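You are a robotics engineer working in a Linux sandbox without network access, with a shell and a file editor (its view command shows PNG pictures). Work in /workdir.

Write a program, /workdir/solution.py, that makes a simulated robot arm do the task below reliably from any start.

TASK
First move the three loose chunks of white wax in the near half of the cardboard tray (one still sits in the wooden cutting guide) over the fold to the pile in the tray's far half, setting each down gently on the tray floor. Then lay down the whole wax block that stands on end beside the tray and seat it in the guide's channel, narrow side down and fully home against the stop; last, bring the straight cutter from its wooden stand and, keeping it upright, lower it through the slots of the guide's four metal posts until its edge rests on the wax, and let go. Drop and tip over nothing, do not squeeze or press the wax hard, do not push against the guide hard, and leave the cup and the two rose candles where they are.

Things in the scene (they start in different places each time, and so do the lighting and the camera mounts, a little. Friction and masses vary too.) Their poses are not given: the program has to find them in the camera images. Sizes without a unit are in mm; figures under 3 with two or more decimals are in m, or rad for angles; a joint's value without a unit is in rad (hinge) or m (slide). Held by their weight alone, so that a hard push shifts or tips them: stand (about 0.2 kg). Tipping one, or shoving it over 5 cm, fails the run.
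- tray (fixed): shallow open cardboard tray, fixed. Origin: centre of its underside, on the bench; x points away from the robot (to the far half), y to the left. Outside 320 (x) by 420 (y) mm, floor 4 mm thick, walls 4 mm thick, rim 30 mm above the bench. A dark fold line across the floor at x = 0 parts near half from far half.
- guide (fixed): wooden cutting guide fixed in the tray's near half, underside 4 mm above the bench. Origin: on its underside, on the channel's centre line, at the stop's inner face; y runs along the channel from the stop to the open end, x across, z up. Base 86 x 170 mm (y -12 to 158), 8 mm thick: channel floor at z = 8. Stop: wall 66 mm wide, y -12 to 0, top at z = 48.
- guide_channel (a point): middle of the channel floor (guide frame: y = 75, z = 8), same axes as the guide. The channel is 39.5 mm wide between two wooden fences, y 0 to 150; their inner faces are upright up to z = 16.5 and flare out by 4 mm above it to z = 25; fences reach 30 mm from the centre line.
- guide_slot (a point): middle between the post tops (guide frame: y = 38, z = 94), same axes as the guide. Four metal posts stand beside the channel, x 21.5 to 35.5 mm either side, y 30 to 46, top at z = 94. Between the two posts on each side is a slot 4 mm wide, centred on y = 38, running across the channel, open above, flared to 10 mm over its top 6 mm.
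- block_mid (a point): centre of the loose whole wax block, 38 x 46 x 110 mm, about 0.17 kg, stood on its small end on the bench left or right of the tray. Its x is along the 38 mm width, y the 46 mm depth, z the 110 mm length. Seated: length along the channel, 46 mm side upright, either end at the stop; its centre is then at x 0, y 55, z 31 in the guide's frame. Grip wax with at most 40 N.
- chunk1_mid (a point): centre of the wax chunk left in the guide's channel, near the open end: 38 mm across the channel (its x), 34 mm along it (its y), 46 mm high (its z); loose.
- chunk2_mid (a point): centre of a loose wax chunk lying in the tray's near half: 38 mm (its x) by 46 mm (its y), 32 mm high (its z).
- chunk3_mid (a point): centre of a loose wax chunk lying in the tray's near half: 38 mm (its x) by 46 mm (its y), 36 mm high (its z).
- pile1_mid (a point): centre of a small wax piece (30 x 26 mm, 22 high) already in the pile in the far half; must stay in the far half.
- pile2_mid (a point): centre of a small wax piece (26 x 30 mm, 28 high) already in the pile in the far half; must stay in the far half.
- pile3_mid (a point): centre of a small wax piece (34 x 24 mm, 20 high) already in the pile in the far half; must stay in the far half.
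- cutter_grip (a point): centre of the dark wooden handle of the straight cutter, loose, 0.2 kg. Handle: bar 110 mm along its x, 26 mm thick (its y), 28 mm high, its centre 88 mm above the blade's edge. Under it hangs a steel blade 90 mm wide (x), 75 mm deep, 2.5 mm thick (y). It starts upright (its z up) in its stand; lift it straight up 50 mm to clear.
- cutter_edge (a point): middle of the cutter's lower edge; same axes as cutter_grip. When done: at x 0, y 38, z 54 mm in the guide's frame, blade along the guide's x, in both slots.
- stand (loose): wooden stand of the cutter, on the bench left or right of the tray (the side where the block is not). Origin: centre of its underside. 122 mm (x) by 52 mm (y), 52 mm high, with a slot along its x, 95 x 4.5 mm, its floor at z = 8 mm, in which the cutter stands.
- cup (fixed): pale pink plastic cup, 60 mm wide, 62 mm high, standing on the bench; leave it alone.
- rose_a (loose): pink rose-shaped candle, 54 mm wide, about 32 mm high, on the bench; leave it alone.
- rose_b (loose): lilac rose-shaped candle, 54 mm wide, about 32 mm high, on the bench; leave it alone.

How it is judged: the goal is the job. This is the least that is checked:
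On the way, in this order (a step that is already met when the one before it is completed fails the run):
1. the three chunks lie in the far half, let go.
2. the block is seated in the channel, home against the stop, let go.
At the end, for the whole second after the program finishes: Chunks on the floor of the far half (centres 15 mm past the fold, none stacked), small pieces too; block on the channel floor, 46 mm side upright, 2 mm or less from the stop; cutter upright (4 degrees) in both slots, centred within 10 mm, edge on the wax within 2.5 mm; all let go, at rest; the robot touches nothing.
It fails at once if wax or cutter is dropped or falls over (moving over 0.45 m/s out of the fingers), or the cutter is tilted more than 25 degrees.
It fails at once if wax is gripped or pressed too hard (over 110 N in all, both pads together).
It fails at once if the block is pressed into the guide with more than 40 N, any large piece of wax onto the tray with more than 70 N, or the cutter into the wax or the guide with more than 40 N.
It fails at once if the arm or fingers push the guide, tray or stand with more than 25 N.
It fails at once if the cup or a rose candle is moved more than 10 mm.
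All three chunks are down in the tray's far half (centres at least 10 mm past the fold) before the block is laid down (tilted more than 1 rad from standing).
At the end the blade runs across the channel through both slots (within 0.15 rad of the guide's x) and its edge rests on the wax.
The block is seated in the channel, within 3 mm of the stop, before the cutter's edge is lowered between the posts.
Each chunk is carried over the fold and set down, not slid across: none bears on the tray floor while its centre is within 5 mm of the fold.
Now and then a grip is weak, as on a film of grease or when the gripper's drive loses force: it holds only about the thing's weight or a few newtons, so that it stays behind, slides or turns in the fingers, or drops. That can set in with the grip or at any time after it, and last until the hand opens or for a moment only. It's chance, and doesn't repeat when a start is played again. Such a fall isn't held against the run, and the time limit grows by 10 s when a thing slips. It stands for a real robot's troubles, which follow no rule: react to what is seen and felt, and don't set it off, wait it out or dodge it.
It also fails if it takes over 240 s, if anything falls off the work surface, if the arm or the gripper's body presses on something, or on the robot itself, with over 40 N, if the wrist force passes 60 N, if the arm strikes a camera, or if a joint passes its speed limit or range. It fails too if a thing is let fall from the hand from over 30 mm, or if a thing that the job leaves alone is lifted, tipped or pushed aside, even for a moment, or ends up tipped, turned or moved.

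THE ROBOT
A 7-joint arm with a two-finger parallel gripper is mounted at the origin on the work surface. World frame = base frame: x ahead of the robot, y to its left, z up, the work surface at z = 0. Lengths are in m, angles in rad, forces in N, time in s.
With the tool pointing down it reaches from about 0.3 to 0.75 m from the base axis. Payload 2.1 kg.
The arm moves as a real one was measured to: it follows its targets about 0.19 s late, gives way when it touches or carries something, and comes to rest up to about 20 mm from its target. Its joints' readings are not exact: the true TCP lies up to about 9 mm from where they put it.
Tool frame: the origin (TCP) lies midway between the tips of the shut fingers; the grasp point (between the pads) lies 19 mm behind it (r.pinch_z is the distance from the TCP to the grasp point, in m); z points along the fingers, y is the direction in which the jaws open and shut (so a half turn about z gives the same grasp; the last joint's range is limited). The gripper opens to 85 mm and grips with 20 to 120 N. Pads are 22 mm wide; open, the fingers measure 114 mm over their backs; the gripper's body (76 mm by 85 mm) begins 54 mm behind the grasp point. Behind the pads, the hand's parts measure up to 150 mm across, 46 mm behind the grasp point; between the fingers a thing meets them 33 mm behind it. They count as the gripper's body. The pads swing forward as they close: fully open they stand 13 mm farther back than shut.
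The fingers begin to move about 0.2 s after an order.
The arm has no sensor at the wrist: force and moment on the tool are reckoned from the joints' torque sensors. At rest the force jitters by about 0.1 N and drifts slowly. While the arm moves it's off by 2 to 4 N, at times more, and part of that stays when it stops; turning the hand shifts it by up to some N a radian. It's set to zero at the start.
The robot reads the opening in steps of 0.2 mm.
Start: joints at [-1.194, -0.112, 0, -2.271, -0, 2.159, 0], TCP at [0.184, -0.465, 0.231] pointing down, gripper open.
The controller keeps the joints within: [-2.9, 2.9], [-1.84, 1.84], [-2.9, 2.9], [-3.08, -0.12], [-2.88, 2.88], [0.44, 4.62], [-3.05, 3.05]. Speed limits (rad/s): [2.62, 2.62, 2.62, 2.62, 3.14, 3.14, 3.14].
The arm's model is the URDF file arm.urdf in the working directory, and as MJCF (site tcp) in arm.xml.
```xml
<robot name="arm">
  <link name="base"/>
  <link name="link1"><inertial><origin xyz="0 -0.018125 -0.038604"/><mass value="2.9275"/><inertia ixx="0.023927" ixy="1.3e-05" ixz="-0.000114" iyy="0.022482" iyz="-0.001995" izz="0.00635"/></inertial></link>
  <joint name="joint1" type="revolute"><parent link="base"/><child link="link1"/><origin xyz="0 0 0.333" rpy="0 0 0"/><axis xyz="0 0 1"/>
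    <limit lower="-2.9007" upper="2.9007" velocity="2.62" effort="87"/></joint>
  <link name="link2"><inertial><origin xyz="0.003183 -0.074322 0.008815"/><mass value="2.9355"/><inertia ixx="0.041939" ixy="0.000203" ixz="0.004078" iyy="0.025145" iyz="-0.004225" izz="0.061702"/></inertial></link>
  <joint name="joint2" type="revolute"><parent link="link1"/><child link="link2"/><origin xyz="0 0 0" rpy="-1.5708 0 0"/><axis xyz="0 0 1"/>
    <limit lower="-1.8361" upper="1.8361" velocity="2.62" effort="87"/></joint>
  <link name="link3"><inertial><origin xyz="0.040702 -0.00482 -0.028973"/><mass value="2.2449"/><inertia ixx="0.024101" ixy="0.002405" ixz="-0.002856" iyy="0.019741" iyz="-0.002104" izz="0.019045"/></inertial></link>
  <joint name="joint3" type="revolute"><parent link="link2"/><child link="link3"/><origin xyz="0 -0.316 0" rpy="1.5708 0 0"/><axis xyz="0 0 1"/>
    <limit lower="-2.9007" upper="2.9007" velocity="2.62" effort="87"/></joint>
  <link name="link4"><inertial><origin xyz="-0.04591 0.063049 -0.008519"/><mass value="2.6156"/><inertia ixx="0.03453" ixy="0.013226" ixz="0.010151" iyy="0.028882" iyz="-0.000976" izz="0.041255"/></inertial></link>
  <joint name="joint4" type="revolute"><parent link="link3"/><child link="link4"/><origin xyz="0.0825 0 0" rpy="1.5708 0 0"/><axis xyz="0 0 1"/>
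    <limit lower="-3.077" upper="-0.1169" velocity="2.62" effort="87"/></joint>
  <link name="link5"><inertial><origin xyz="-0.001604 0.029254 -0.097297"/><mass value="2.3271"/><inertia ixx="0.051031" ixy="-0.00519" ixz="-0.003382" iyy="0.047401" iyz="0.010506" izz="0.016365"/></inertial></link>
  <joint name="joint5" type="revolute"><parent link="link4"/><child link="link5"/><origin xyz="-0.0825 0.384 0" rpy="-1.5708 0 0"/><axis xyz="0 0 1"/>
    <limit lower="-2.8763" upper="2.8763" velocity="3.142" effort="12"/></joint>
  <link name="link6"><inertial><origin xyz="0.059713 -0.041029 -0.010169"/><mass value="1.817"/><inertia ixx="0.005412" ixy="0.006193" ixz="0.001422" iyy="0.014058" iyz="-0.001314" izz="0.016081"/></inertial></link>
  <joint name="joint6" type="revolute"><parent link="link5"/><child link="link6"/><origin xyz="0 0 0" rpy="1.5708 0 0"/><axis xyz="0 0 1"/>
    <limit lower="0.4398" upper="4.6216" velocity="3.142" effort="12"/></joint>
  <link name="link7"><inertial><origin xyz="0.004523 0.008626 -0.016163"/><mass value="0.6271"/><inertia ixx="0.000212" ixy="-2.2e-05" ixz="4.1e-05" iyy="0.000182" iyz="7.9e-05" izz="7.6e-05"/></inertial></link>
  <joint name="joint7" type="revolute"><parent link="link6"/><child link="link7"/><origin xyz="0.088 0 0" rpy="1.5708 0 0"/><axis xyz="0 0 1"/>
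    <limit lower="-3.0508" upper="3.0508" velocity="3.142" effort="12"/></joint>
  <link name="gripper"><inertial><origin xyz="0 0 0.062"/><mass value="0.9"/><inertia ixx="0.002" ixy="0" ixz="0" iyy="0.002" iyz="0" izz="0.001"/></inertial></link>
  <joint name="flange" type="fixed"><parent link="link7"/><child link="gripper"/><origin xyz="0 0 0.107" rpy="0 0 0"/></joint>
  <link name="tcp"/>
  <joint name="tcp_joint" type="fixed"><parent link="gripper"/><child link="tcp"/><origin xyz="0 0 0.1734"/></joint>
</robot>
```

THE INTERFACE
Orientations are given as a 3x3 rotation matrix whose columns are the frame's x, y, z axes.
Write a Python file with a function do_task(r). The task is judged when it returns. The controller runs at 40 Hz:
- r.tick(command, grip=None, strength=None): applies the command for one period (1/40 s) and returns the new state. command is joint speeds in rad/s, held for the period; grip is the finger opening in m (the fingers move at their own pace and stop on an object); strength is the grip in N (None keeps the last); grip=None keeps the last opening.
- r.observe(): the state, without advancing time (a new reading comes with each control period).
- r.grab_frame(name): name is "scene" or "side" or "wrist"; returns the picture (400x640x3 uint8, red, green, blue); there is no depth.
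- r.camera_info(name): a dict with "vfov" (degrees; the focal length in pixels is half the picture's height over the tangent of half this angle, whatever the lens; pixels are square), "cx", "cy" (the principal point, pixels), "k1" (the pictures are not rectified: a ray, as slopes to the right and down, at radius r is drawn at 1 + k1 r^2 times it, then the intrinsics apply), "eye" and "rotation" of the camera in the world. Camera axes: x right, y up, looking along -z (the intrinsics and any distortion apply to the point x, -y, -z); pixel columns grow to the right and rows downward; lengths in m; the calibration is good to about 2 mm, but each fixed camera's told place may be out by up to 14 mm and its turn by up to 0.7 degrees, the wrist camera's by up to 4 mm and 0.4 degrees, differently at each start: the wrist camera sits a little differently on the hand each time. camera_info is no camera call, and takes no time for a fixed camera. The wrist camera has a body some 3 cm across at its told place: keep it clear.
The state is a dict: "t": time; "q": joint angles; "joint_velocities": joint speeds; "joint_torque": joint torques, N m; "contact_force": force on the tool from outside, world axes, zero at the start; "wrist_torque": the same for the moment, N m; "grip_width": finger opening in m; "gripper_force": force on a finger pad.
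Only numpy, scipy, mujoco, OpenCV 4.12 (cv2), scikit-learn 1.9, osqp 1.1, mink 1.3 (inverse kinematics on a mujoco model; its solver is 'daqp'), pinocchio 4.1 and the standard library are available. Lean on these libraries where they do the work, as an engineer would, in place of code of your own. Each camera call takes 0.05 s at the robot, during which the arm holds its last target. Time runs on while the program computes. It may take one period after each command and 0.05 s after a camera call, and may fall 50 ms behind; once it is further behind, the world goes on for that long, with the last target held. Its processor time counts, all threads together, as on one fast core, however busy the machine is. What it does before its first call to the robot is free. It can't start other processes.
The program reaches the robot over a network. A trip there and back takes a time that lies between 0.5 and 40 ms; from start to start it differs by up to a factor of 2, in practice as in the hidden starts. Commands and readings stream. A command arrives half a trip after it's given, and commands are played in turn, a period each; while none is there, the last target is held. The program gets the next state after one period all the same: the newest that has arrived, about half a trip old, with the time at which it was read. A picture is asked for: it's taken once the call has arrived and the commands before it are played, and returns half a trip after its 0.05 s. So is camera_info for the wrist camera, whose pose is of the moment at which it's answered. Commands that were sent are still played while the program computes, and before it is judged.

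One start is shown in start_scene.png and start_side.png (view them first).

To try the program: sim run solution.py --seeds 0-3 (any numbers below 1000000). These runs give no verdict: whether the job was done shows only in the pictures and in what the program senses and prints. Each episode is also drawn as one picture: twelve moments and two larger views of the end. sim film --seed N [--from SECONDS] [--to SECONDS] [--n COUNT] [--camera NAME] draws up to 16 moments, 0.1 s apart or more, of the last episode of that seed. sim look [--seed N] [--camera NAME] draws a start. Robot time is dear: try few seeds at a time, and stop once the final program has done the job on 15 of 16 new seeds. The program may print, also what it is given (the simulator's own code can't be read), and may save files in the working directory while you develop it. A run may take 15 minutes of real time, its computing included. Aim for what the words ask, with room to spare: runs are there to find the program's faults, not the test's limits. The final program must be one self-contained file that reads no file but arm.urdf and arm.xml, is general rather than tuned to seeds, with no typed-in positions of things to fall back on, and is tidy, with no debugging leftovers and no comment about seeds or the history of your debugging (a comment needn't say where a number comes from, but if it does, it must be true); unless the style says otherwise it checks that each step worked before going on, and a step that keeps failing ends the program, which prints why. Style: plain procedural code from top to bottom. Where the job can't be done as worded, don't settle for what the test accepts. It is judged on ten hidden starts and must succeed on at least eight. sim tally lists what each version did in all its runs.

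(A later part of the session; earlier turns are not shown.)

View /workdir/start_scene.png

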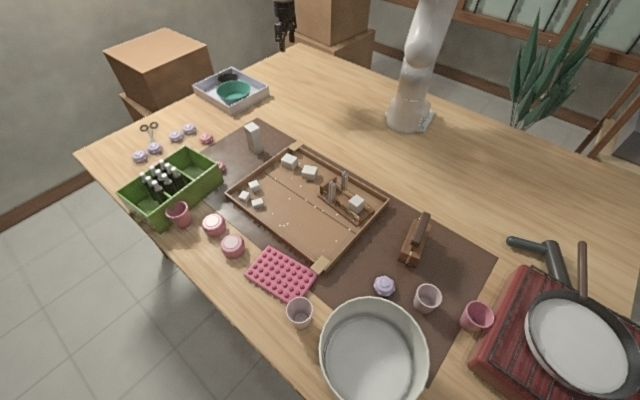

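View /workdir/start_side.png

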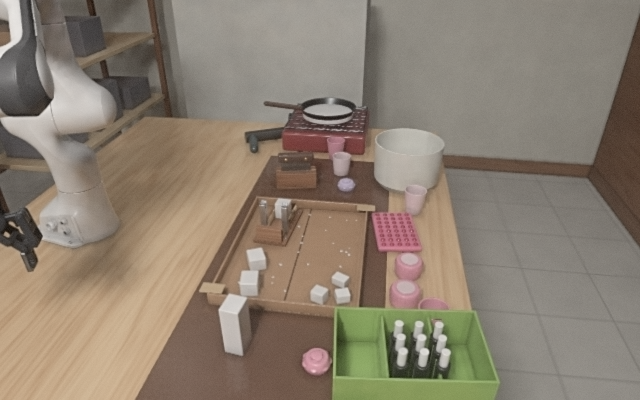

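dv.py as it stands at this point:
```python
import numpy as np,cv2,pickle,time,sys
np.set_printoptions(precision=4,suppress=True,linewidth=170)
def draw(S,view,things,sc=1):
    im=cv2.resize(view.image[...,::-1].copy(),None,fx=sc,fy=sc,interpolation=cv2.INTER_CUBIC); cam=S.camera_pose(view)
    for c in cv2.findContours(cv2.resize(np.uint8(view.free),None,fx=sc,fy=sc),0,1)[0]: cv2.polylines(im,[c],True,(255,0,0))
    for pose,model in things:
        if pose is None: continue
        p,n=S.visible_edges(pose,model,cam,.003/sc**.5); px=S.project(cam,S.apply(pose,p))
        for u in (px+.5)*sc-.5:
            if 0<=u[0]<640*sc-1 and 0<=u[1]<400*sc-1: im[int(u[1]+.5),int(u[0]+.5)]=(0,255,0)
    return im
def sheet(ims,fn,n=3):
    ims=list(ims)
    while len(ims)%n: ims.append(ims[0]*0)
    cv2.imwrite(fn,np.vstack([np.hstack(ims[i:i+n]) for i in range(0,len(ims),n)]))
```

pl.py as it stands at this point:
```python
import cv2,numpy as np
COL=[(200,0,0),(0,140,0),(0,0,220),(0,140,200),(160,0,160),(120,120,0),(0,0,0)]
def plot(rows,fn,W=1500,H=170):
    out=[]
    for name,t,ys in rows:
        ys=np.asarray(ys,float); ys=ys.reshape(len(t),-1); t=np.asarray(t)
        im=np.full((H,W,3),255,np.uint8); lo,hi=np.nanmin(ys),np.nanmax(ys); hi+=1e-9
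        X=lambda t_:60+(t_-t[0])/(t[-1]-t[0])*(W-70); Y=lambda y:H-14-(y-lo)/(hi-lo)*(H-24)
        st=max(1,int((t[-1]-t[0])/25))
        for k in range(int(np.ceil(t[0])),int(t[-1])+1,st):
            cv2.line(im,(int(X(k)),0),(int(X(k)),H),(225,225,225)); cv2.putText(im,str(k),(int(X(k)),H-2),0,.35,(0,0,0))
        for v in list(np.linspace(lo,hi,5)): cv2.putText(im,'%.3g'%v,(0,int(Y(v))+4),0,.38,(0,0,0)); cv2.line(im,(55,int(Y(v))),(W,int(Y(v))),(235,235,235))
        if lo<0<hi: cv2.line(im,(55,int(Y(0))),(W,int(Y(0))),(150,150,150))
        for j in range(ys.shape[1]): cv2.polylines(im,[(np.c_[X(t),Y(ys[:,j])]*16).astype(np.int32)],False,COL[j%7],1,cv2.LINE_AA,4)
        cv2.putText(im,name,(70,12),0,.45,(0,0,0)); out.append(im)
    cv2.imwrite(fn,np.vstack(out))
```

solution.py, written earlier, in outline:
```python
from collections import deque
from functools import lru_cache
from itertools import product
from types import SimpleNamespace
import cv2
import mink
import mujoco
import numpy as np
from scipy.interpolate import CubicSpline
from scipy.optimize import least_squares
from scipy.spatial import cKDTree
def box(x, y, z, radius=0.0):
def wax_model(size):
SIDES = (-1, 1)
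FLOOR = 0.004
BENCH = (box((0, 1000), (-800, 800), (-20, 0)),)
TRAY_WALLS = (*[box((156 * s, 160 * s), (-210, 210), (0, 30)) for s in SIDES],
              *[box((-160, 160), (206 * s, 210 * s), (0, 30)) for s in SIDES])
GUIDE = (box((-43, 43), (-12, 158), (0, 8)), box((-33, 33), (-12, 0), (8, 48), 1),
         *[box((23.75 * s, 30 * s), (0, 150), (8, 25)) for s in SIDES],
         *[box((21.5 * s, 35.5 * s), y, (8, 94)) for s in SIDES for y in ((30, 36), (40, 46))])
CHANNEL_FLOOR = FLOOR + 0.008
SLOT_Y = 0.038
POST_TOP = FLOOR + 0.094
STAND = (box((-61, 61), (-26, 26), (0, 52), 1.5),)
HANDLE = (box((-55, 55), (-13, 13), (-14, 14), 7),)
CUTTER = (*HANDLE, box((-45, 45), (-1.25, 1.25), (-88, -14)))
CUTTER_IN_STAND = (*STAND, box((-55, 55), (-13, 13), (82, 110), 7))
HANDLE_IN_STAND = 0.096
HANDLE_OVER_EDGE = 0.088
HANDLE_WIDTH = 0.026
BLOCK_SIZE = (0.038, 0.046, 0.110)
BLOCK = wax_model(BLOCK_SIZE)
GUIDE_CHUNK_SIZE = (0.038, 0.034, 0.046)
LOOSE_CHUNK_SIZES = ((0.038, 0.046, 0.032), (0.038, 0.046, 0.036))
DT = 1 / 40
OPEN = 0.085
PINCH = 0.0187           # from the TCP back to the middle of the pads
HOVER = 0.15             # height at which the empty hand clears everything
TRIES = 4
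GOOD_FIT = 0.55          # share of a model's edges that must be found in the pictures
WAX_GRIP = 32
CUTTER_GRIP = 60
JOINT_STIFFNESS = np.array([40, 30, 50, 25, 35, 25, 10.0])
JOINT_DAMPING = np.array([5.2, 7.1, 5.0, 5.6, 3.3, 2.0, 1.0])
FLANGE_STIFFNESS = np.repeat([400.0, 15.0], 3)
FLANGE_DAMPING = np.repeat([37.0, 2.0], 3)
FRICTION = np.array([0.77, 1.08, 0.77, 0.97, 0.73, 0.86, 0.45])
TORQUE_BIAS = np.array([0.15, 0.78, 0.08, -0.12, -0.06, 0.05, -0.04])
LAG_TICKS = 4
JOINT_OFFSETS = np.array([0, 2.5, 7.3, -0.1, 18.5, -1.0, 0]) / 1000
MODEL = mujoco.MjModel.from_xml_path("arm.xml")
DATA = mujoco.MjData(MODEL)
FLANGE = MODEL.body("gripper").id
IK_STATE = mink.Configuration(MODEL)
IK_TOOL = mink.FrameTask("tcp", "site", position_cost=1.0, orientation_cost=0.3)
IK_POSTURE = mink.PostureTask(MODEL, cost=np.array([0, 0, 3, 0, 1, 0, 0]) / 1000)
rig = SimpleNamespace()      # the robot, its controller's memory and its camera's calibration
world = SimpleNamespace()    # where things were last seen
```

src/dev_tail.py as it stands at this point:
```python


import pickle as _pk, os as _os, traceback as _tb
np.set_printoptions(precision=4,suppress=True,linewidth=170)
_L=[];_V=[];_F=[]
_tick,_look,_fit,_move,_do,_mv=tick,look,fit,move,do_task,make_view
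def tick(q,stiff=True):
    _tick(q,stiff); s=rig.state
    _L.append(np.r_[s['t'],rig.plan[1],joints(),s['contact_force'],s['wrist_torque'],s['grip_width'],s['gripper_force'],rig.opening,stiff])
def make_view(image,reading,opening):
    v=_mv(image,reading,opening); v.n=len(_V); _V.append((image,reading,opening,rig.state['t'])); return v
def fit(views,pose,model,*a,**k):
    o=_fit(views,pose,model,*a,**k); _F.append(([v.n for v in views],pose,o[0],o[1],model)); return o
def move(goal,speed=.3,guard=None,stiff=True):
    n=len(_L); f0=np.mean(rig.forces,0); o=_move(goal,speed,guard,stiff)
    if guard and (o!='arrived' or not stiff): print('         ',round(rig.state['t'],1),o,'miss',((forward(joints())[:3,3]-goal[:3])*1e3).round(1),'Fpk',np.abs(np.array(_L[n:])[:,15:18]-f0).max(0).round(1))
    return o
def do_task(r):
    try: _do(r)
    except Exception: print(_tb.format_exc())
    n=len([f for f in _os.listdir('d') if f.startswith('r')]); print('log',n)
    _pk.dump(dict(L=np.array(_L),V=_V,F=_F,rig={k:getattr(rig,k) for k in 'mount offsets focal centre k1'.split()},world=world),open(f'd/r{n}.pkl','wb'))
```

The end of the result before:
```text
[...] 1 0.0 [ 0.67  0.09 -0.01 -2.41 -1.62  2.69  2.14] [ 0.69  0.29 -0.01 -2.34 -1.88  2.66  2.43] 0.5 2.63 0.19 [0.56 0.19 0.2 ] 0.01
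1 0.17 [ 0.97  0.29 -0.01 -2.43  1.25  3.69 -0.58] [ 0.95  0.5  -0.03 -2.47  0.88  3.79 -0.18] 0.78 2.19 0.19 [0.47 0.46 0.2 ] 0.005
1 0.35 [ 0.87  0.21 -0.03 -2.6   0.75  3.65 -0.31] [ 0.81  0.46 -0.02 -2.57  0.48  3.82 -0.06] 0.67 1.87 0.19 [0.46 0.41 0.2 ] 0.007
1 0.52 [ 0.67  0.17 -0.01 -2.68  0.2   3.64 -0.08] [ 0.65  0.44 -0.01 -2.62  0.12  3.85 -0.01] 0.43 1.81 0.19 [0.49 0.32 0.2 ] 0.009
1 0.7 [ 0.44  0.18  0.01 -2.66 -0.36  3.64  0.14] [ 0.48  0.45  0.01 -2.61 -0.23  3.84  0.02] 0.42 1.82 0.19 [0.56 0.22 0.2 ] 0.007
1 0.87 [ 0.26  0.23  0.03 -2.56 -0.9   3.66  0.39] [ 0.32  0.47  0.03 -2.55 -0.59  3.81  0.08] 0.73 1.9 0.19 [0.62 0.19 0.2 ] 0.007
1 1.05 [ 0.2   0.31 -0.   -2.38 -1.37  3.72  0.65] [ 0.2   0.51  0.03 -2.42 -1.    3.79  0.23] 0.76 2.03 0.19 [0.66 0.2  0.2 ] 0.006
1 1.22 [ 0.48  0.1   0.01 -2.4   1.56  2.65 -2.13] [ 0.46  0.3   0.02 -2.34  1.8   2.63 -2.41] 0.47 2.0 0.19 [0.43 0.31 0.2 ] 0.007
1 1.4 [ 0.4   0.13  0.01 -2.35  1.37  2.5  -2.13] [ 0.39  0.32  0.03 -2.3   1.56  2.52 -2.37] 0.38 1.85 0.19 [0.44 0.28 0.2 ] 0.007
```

```bash
cd /workdir; time sim run dev.py --seeds 0
```

```text
seed 0: ran (101.47 s, 2.33 s of it while the program computed)
  peaks (forces smoothed over 0.04 s; joint_speed as a share of its limit): {'wrist_N': 4.74, 'joint_speed': 0.52}
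  printed:
      13.6 s  camera calibrated on 92 pairs of marks, to 0.09 mm
              29.3 touched miss [ 0.6 -0.3  9.1] Fpk [2.3 1.4 6.7]
      31.5 s  the guide chunk lies in the far half
              42.0 arrived miss [ 1.  -0.1  9.1] Fpk [1.3 0.8 6. ]
      44.4 s  the first loose chunk lies in the far half
              56.8 arrived miss [ 0.2 -0.3  3.6] Fpk [1.4 1.8 2.7]
      59.1 s  the second loose chunk lies in the far half
              75.4 touched miss [ 0.5  0.2 10.1] Fpk [2.2 2.  5. ]
              77.2 arrived miss [0.  9.2 0.7] Fpk [2.3 4.6 4.3]
      79.3 s  the block is seated, 0.6 mm from the stop
      90.3 s  drop 0.0213 0.34
              94.8 arrived miss [0.9 0.2 0.2] Fpk [2.3 2.3 2.8]
      99.8 s  [0.0006 0.0019 0.002 ]
      99.8 s  the cutter rests on the wax, 0.6 mm off centre
      99.8 s  done
    log 0
seed 0 drawn, picture: /workdir/pics/film_6_0.png
1 run

real	2m43.662s
user	0m0.041s
sys	0m0.020s
```

View /workdir/pics/film_6_0.png

```bash
cd /workdir; cat > show.py <<'E'
from dv import *; from pl import plot; import solution as S
def load(n):
    D=pickle.load(open(f'd/r{n}.pkl','rb')); S.rig.__dict__.update(D['rig']); S.world.__dict__.update(D['world'].__dict__)
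    D['views']=[S.make_view(*v[:3]) for v in D['V']]; return D
def curves(D,t0,t1):
    L=D['L']; L=L[(L[:,0]>t0)&(L[:,0]<t1)]; P=np.array([S.forward(l[1:8])[:3,3] for l in L]); M=np.array([S.forward(l[8:15])[:3,3] for l in L]); t=L[:,0]
    plot([('err mm',t,np.clip((M-P)*1e3,-6,6)),('z',t,M[:,2]),('F',t,L[:,15:18]),('T',t,L[:,18:21]),('w',t,L[:,[21,23]]),('gf',t,L[:,22])],'p.png',H=200)
if __name__=='__main__':
    D=load(sys.argv[1]); a=sys.argv[2:]
    if a[0]=='c': curves(D,float(a[1]),float(a[2]))
    else:
        ims=[]
        for i in range(int(a[0]),min(int(a[1]),len(D['V']))):
            F=[f for f in D['F'] if f[0][-1]==i or (i in f[0] and i>6)]; F=sorted(F,key=lambda f:-f[3])[:1]
            im=draw(S,D['views'][i],[(f[2],f[4]) for f in F]); txt=f"{i} t={D['V'][i][3]:.1f} "+' '.join(f"q={f[3]:.2f} d={(S.unapply(f[1],f[2][:3,3])*1e3).round(1)} r={np.degrees(cv2.Rodrigues(f[1][:3,:3].T@f[2][:3,:3])[0].ravel()).round(1)}" for f in F)
            cv2.putText(im,txt,(8,20),0,.5,(0,255,255),1,cv2.LINE_AA); ims.append(im)
        sheet(ims,'m0.png')
E
python show.py 0 7 30; python show.py 0 c 20 100
```

View /workdir/m0.png

View /workdir/p.png

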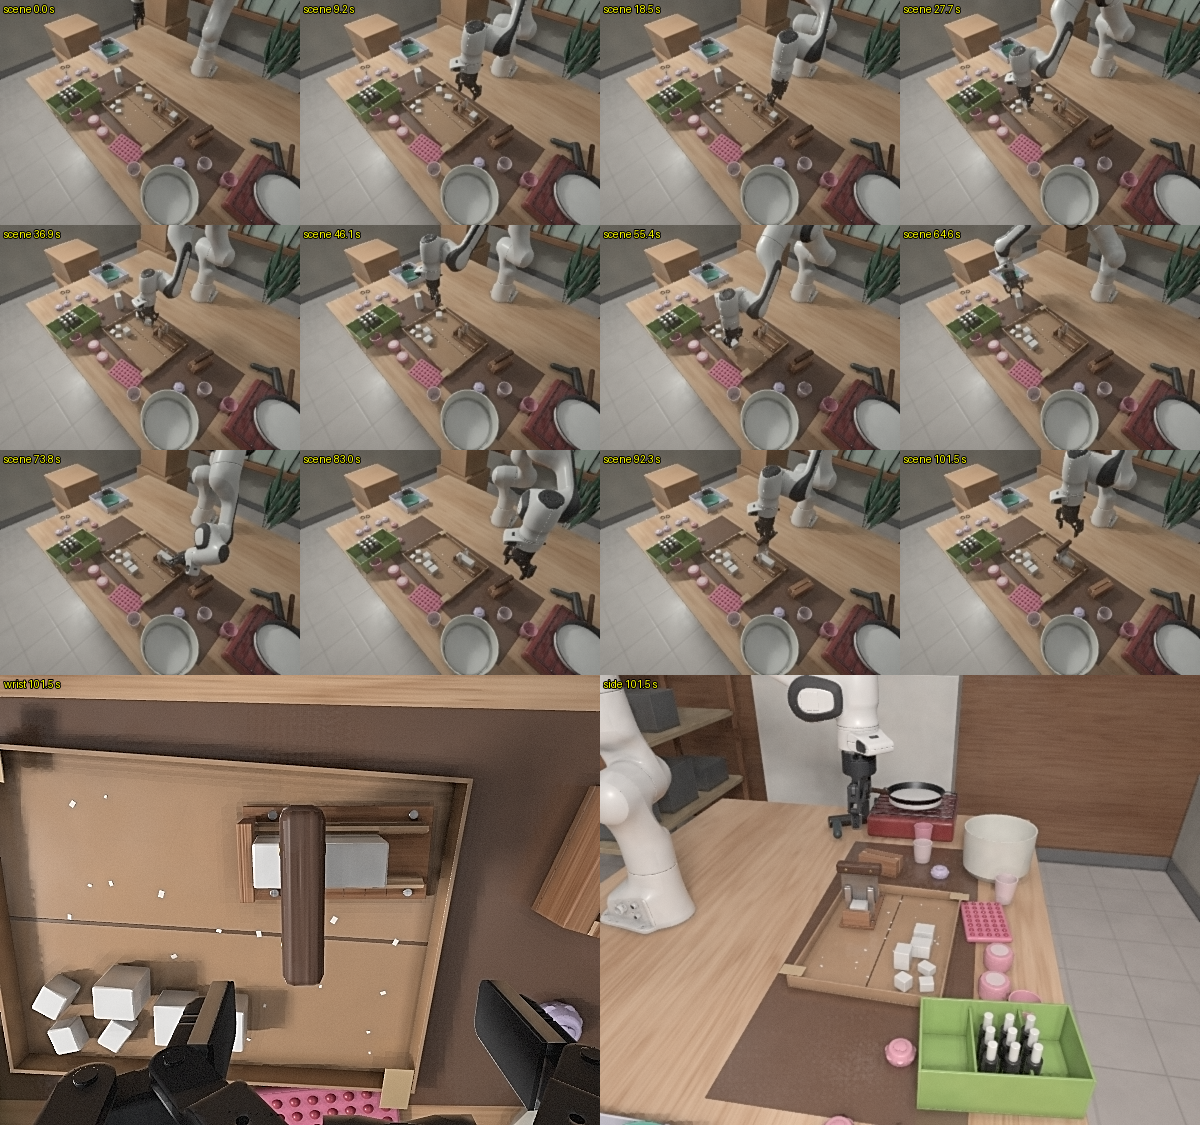

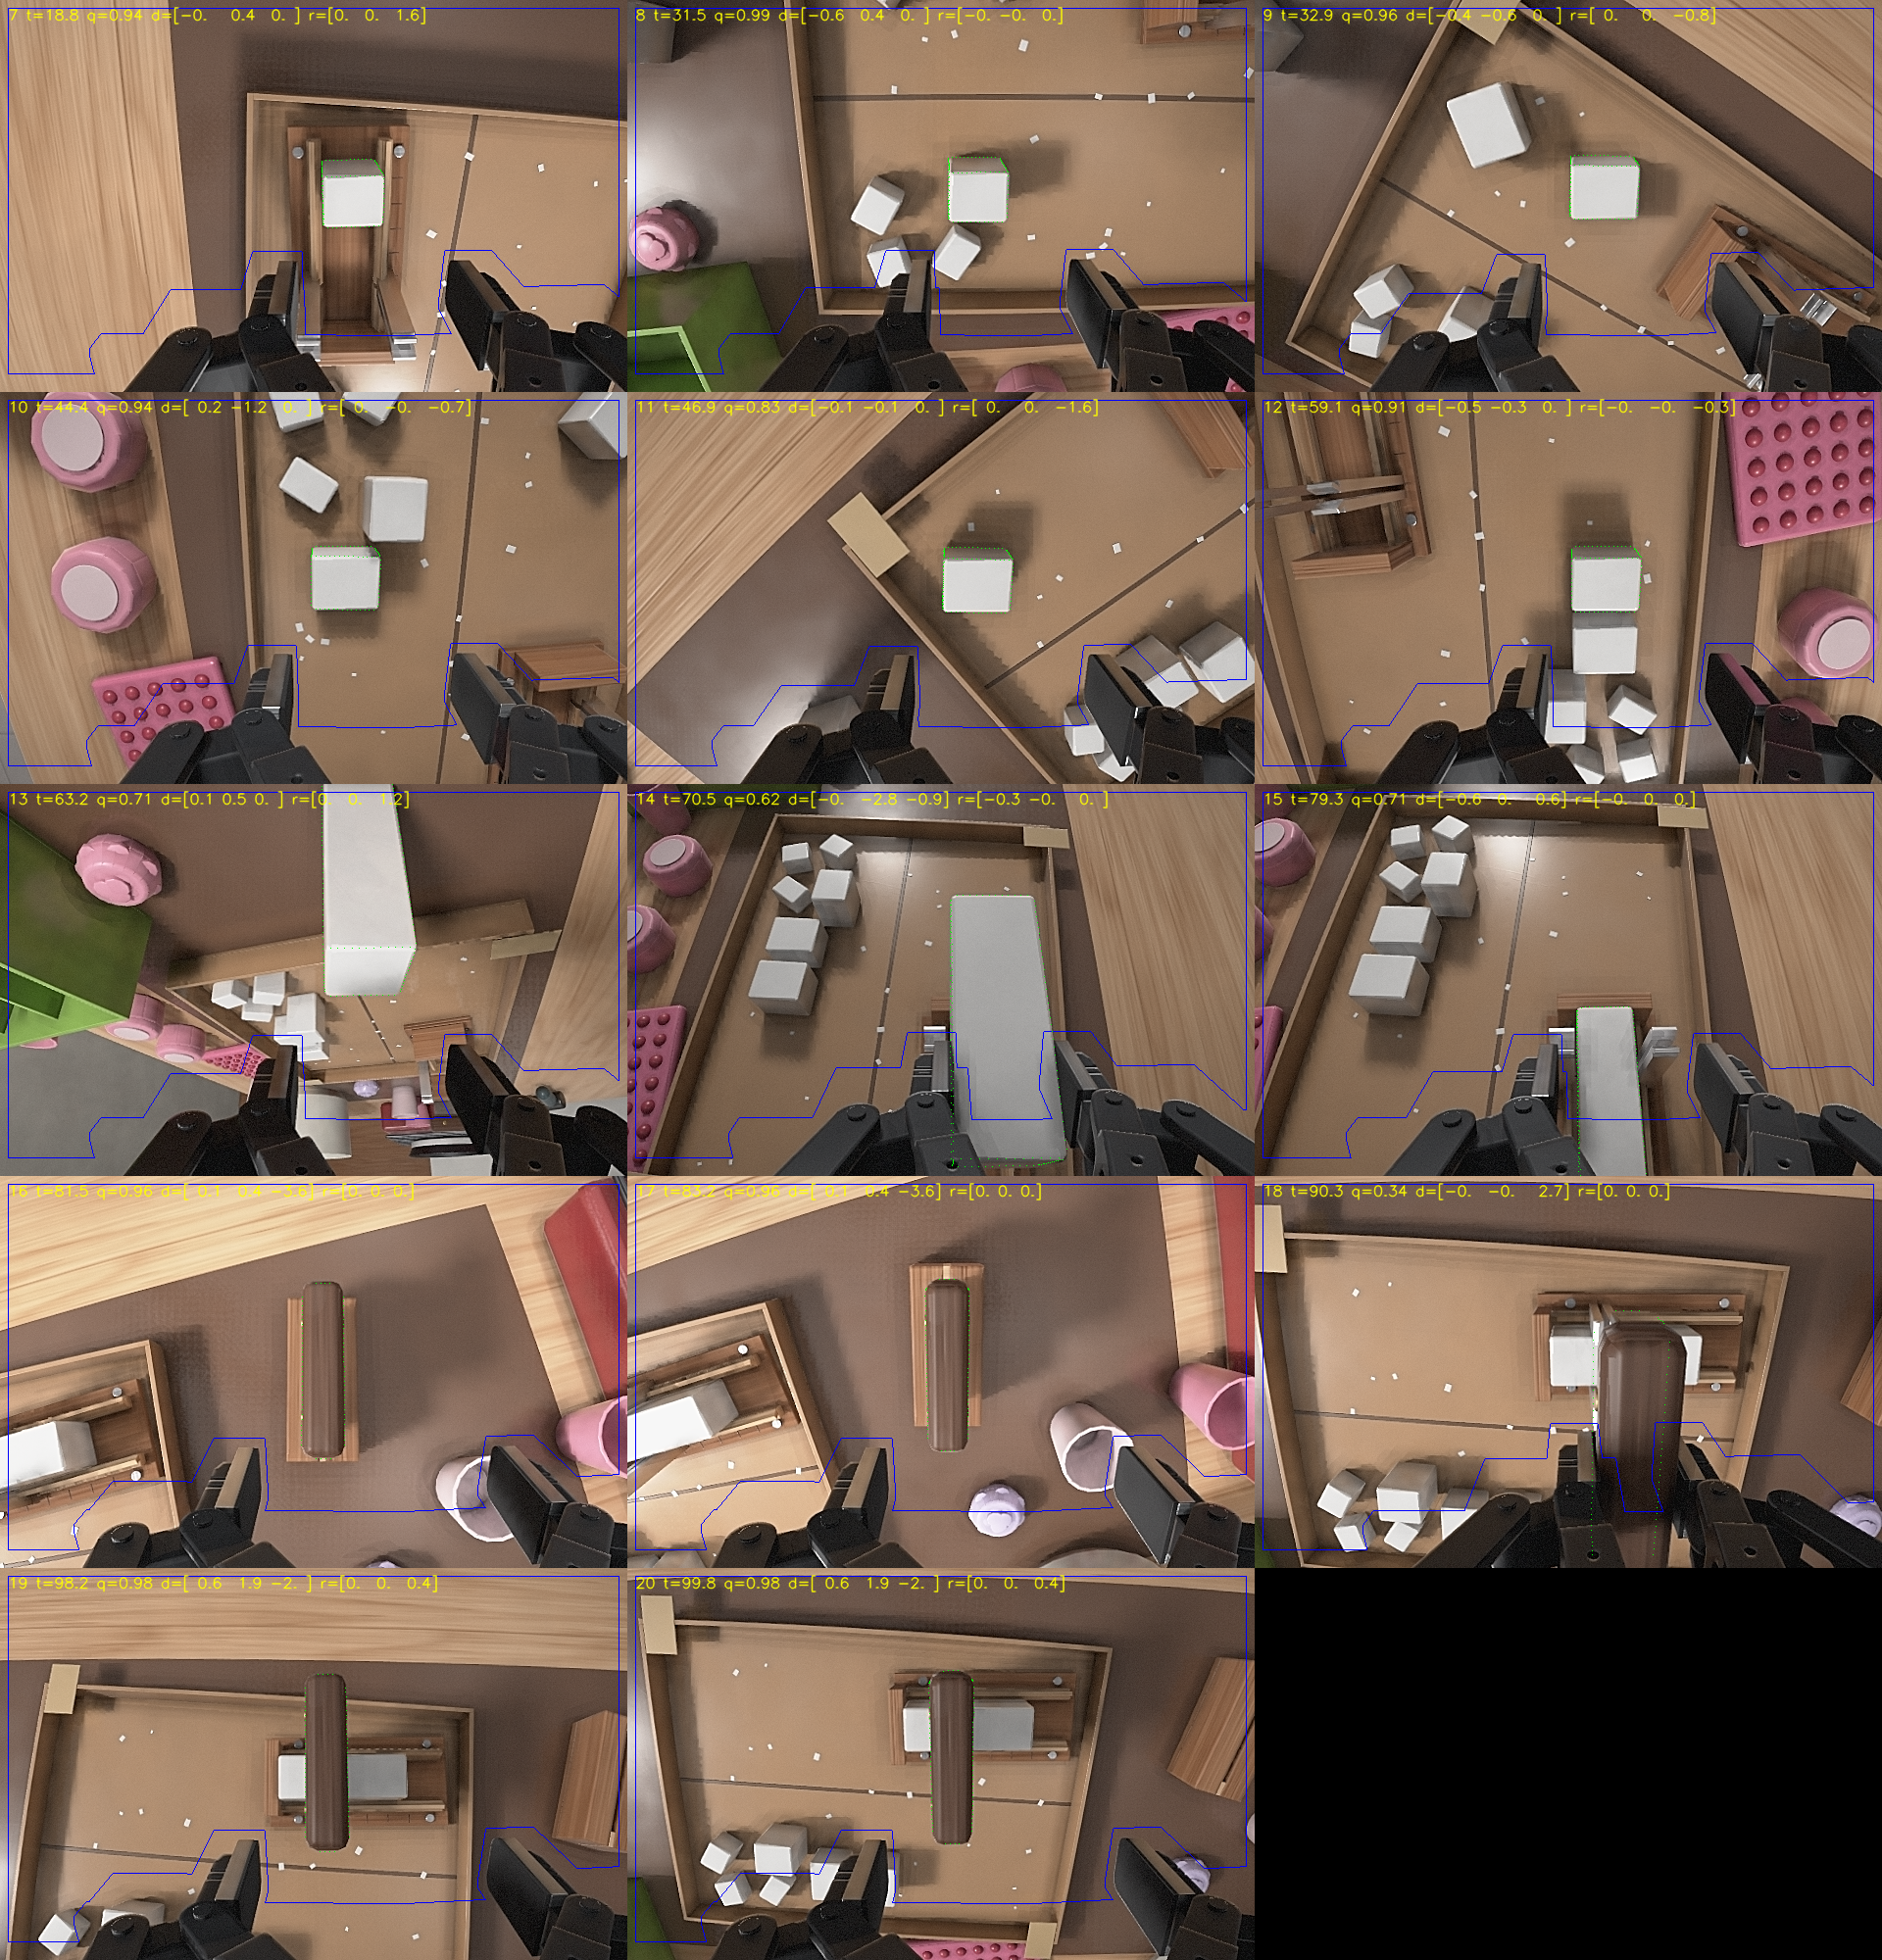

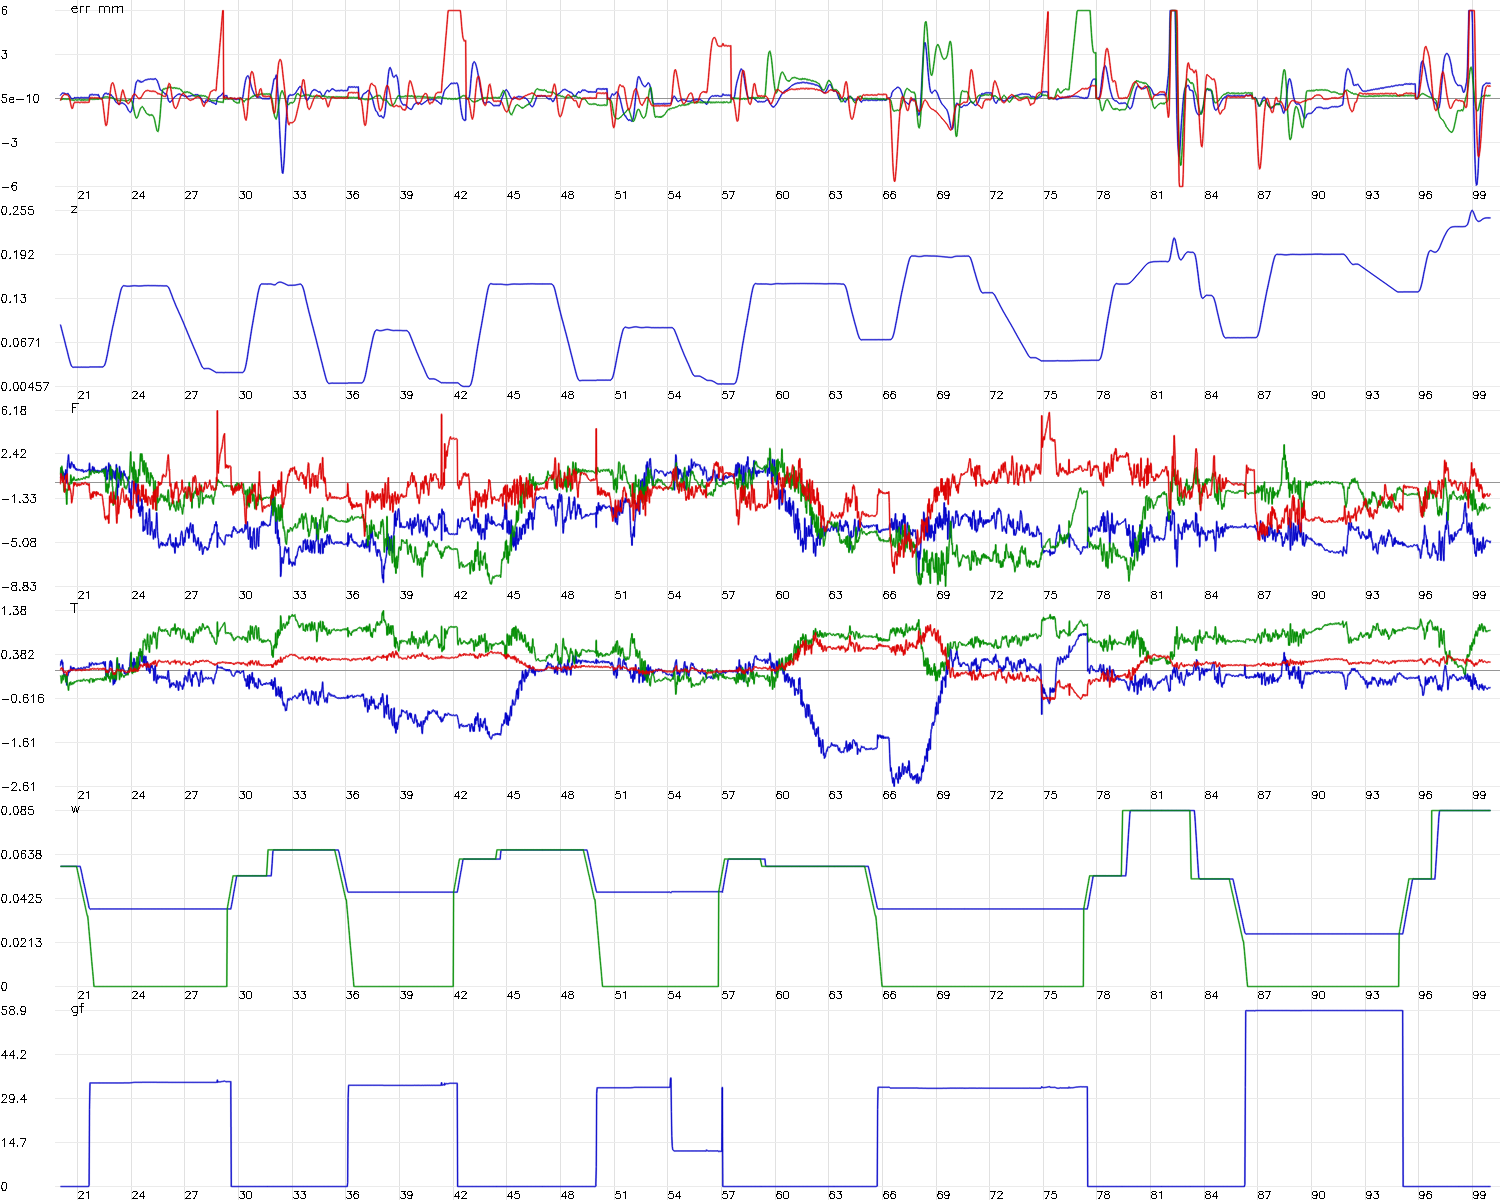

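```bash
cd /workdir; cat > t4.py <<'E'
from show import *
D=load(0); V=D['views']; W=S.world
goal=W.guide@S.make_pose((0,.038,.142))
st=W.stand@S.make_pose((0,0,.096))
for L,w,r in [(55,13,7),(55,13,9),(55,13,11),(54.5,13,9),(54.5,12.5,7),(54,13,7)]:
    H=(S.box((-L,L),(-w,w),(-14,14),r),); o=[]
    for vs,p in [([16,17],st),([16],st),([17],st),([19,20],goal),([19],goal),([20],goal)]:
        P,q=S.fit([V[i] for i in vs],p,H,np.eye(6)[[0,1,2,5]],reaches=(8,4,2,2)); o.append(f"{(S.unapply(p,P[:3,3])*1e3).round(1)} {q:.2f}")
    print(L,w,r,*o)
P,q=S.fit([V[16],V[17]],st,S.HANDLE,np.eye(6)[[0,1,2,5]],reaches=(8,4,2,2))
held=np.linalg.inv(S.tool_pose(S.cutter_hand(P)))@P
T=S.forward(V[18].reading+S.rig.offsets)@held
a=draw(S,V[18],[(T,S.HANDLE)],3)[330:930,750:1500]; b=draw(S,V[16],[(P,S.HANDLE),(W.stand,S.STAND)],3)[270:870,600:1350]
f=[f for f in D['F'] if f[0]==[14]][0]
c=draw(S,V[14],[(f[1],S.BLOCK)],3)[300:900,750:1500]; f=[f for f in D['F'] if f[0]==[15]][0]; d=draw(S,V[15],[(W.guide@S.SEATED,S.BLOCK),(W.guide,S.GUIDE)],3)[500:1100,600:1350]
sheet([a,b,c,d],'m0.png',2)
E
python t4.py
```

View /workdir/m0.png

```text
55 13 7 [ 0.3  0.4 -4. ] 0.97 [-1.1  0.4 -3.6] 0.87 [ 0.5  0.5 -4.1] 1.00 [ 0.5  1.9 -2. ] 0.99 [-0.1  1.9 -3.1] 0.85 [ 0.8  1.9 -2.6] 1.00
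55 13 9 [-0.7  0.4 -1. ] 1.00 [-1.   0.3 -1.8] 0.89 [-0.4  0.5 -1.1] 1.00 [ 0.   1.9 -1.2] 0.96 [-0.1  1.9 -1.4] 0.88 [ 0.3  1.9 -0.5] 0.96
55 13 11 [-0.7  0.4  0.5] 1.00 [-0.7  0.3  0. ] 0.92 [-0.6  0.5  0.5] 1.00 [-0.   1.8  1.8] 0.98 [-0.1  1.8  1.4] 0.98 [-0.   1.8  2.1] 0.98
54.5 13 9 [-0.9  0.4 -0.6] 0.98 [-0.2  0.3 -2.8] 0.89 [-0.9  0.5 -1.1] 0.95 [-0.2  1.9 -2.1] 0.93 [ 0.6  2.  -2.9] 0.88 [-0.2  1.9 -2.2] 0.93
54.5 12.5 7 [-0.9  0.4  3.7] 0.95 [-1.   0.3  4.9] 0.82 [-1.   0.5  3.7] 0.95 [-0.3  1.8  4.1] 0.95 [-0.   1.8  4.4] 0.79 [-0.4  1.8  4.8] 1.00
54 13 7 [-0.   0.4 -3.1] 0.95 [-0.1  0.3 -3.4] 0.87 [ 0.2  0.5 -2.1] 0.94 [-0.1  1.9 -3. ] 0.92 [0.5 1.7 1.2] 0.84 [-0.2  1.9 -3. ] 0.97
```

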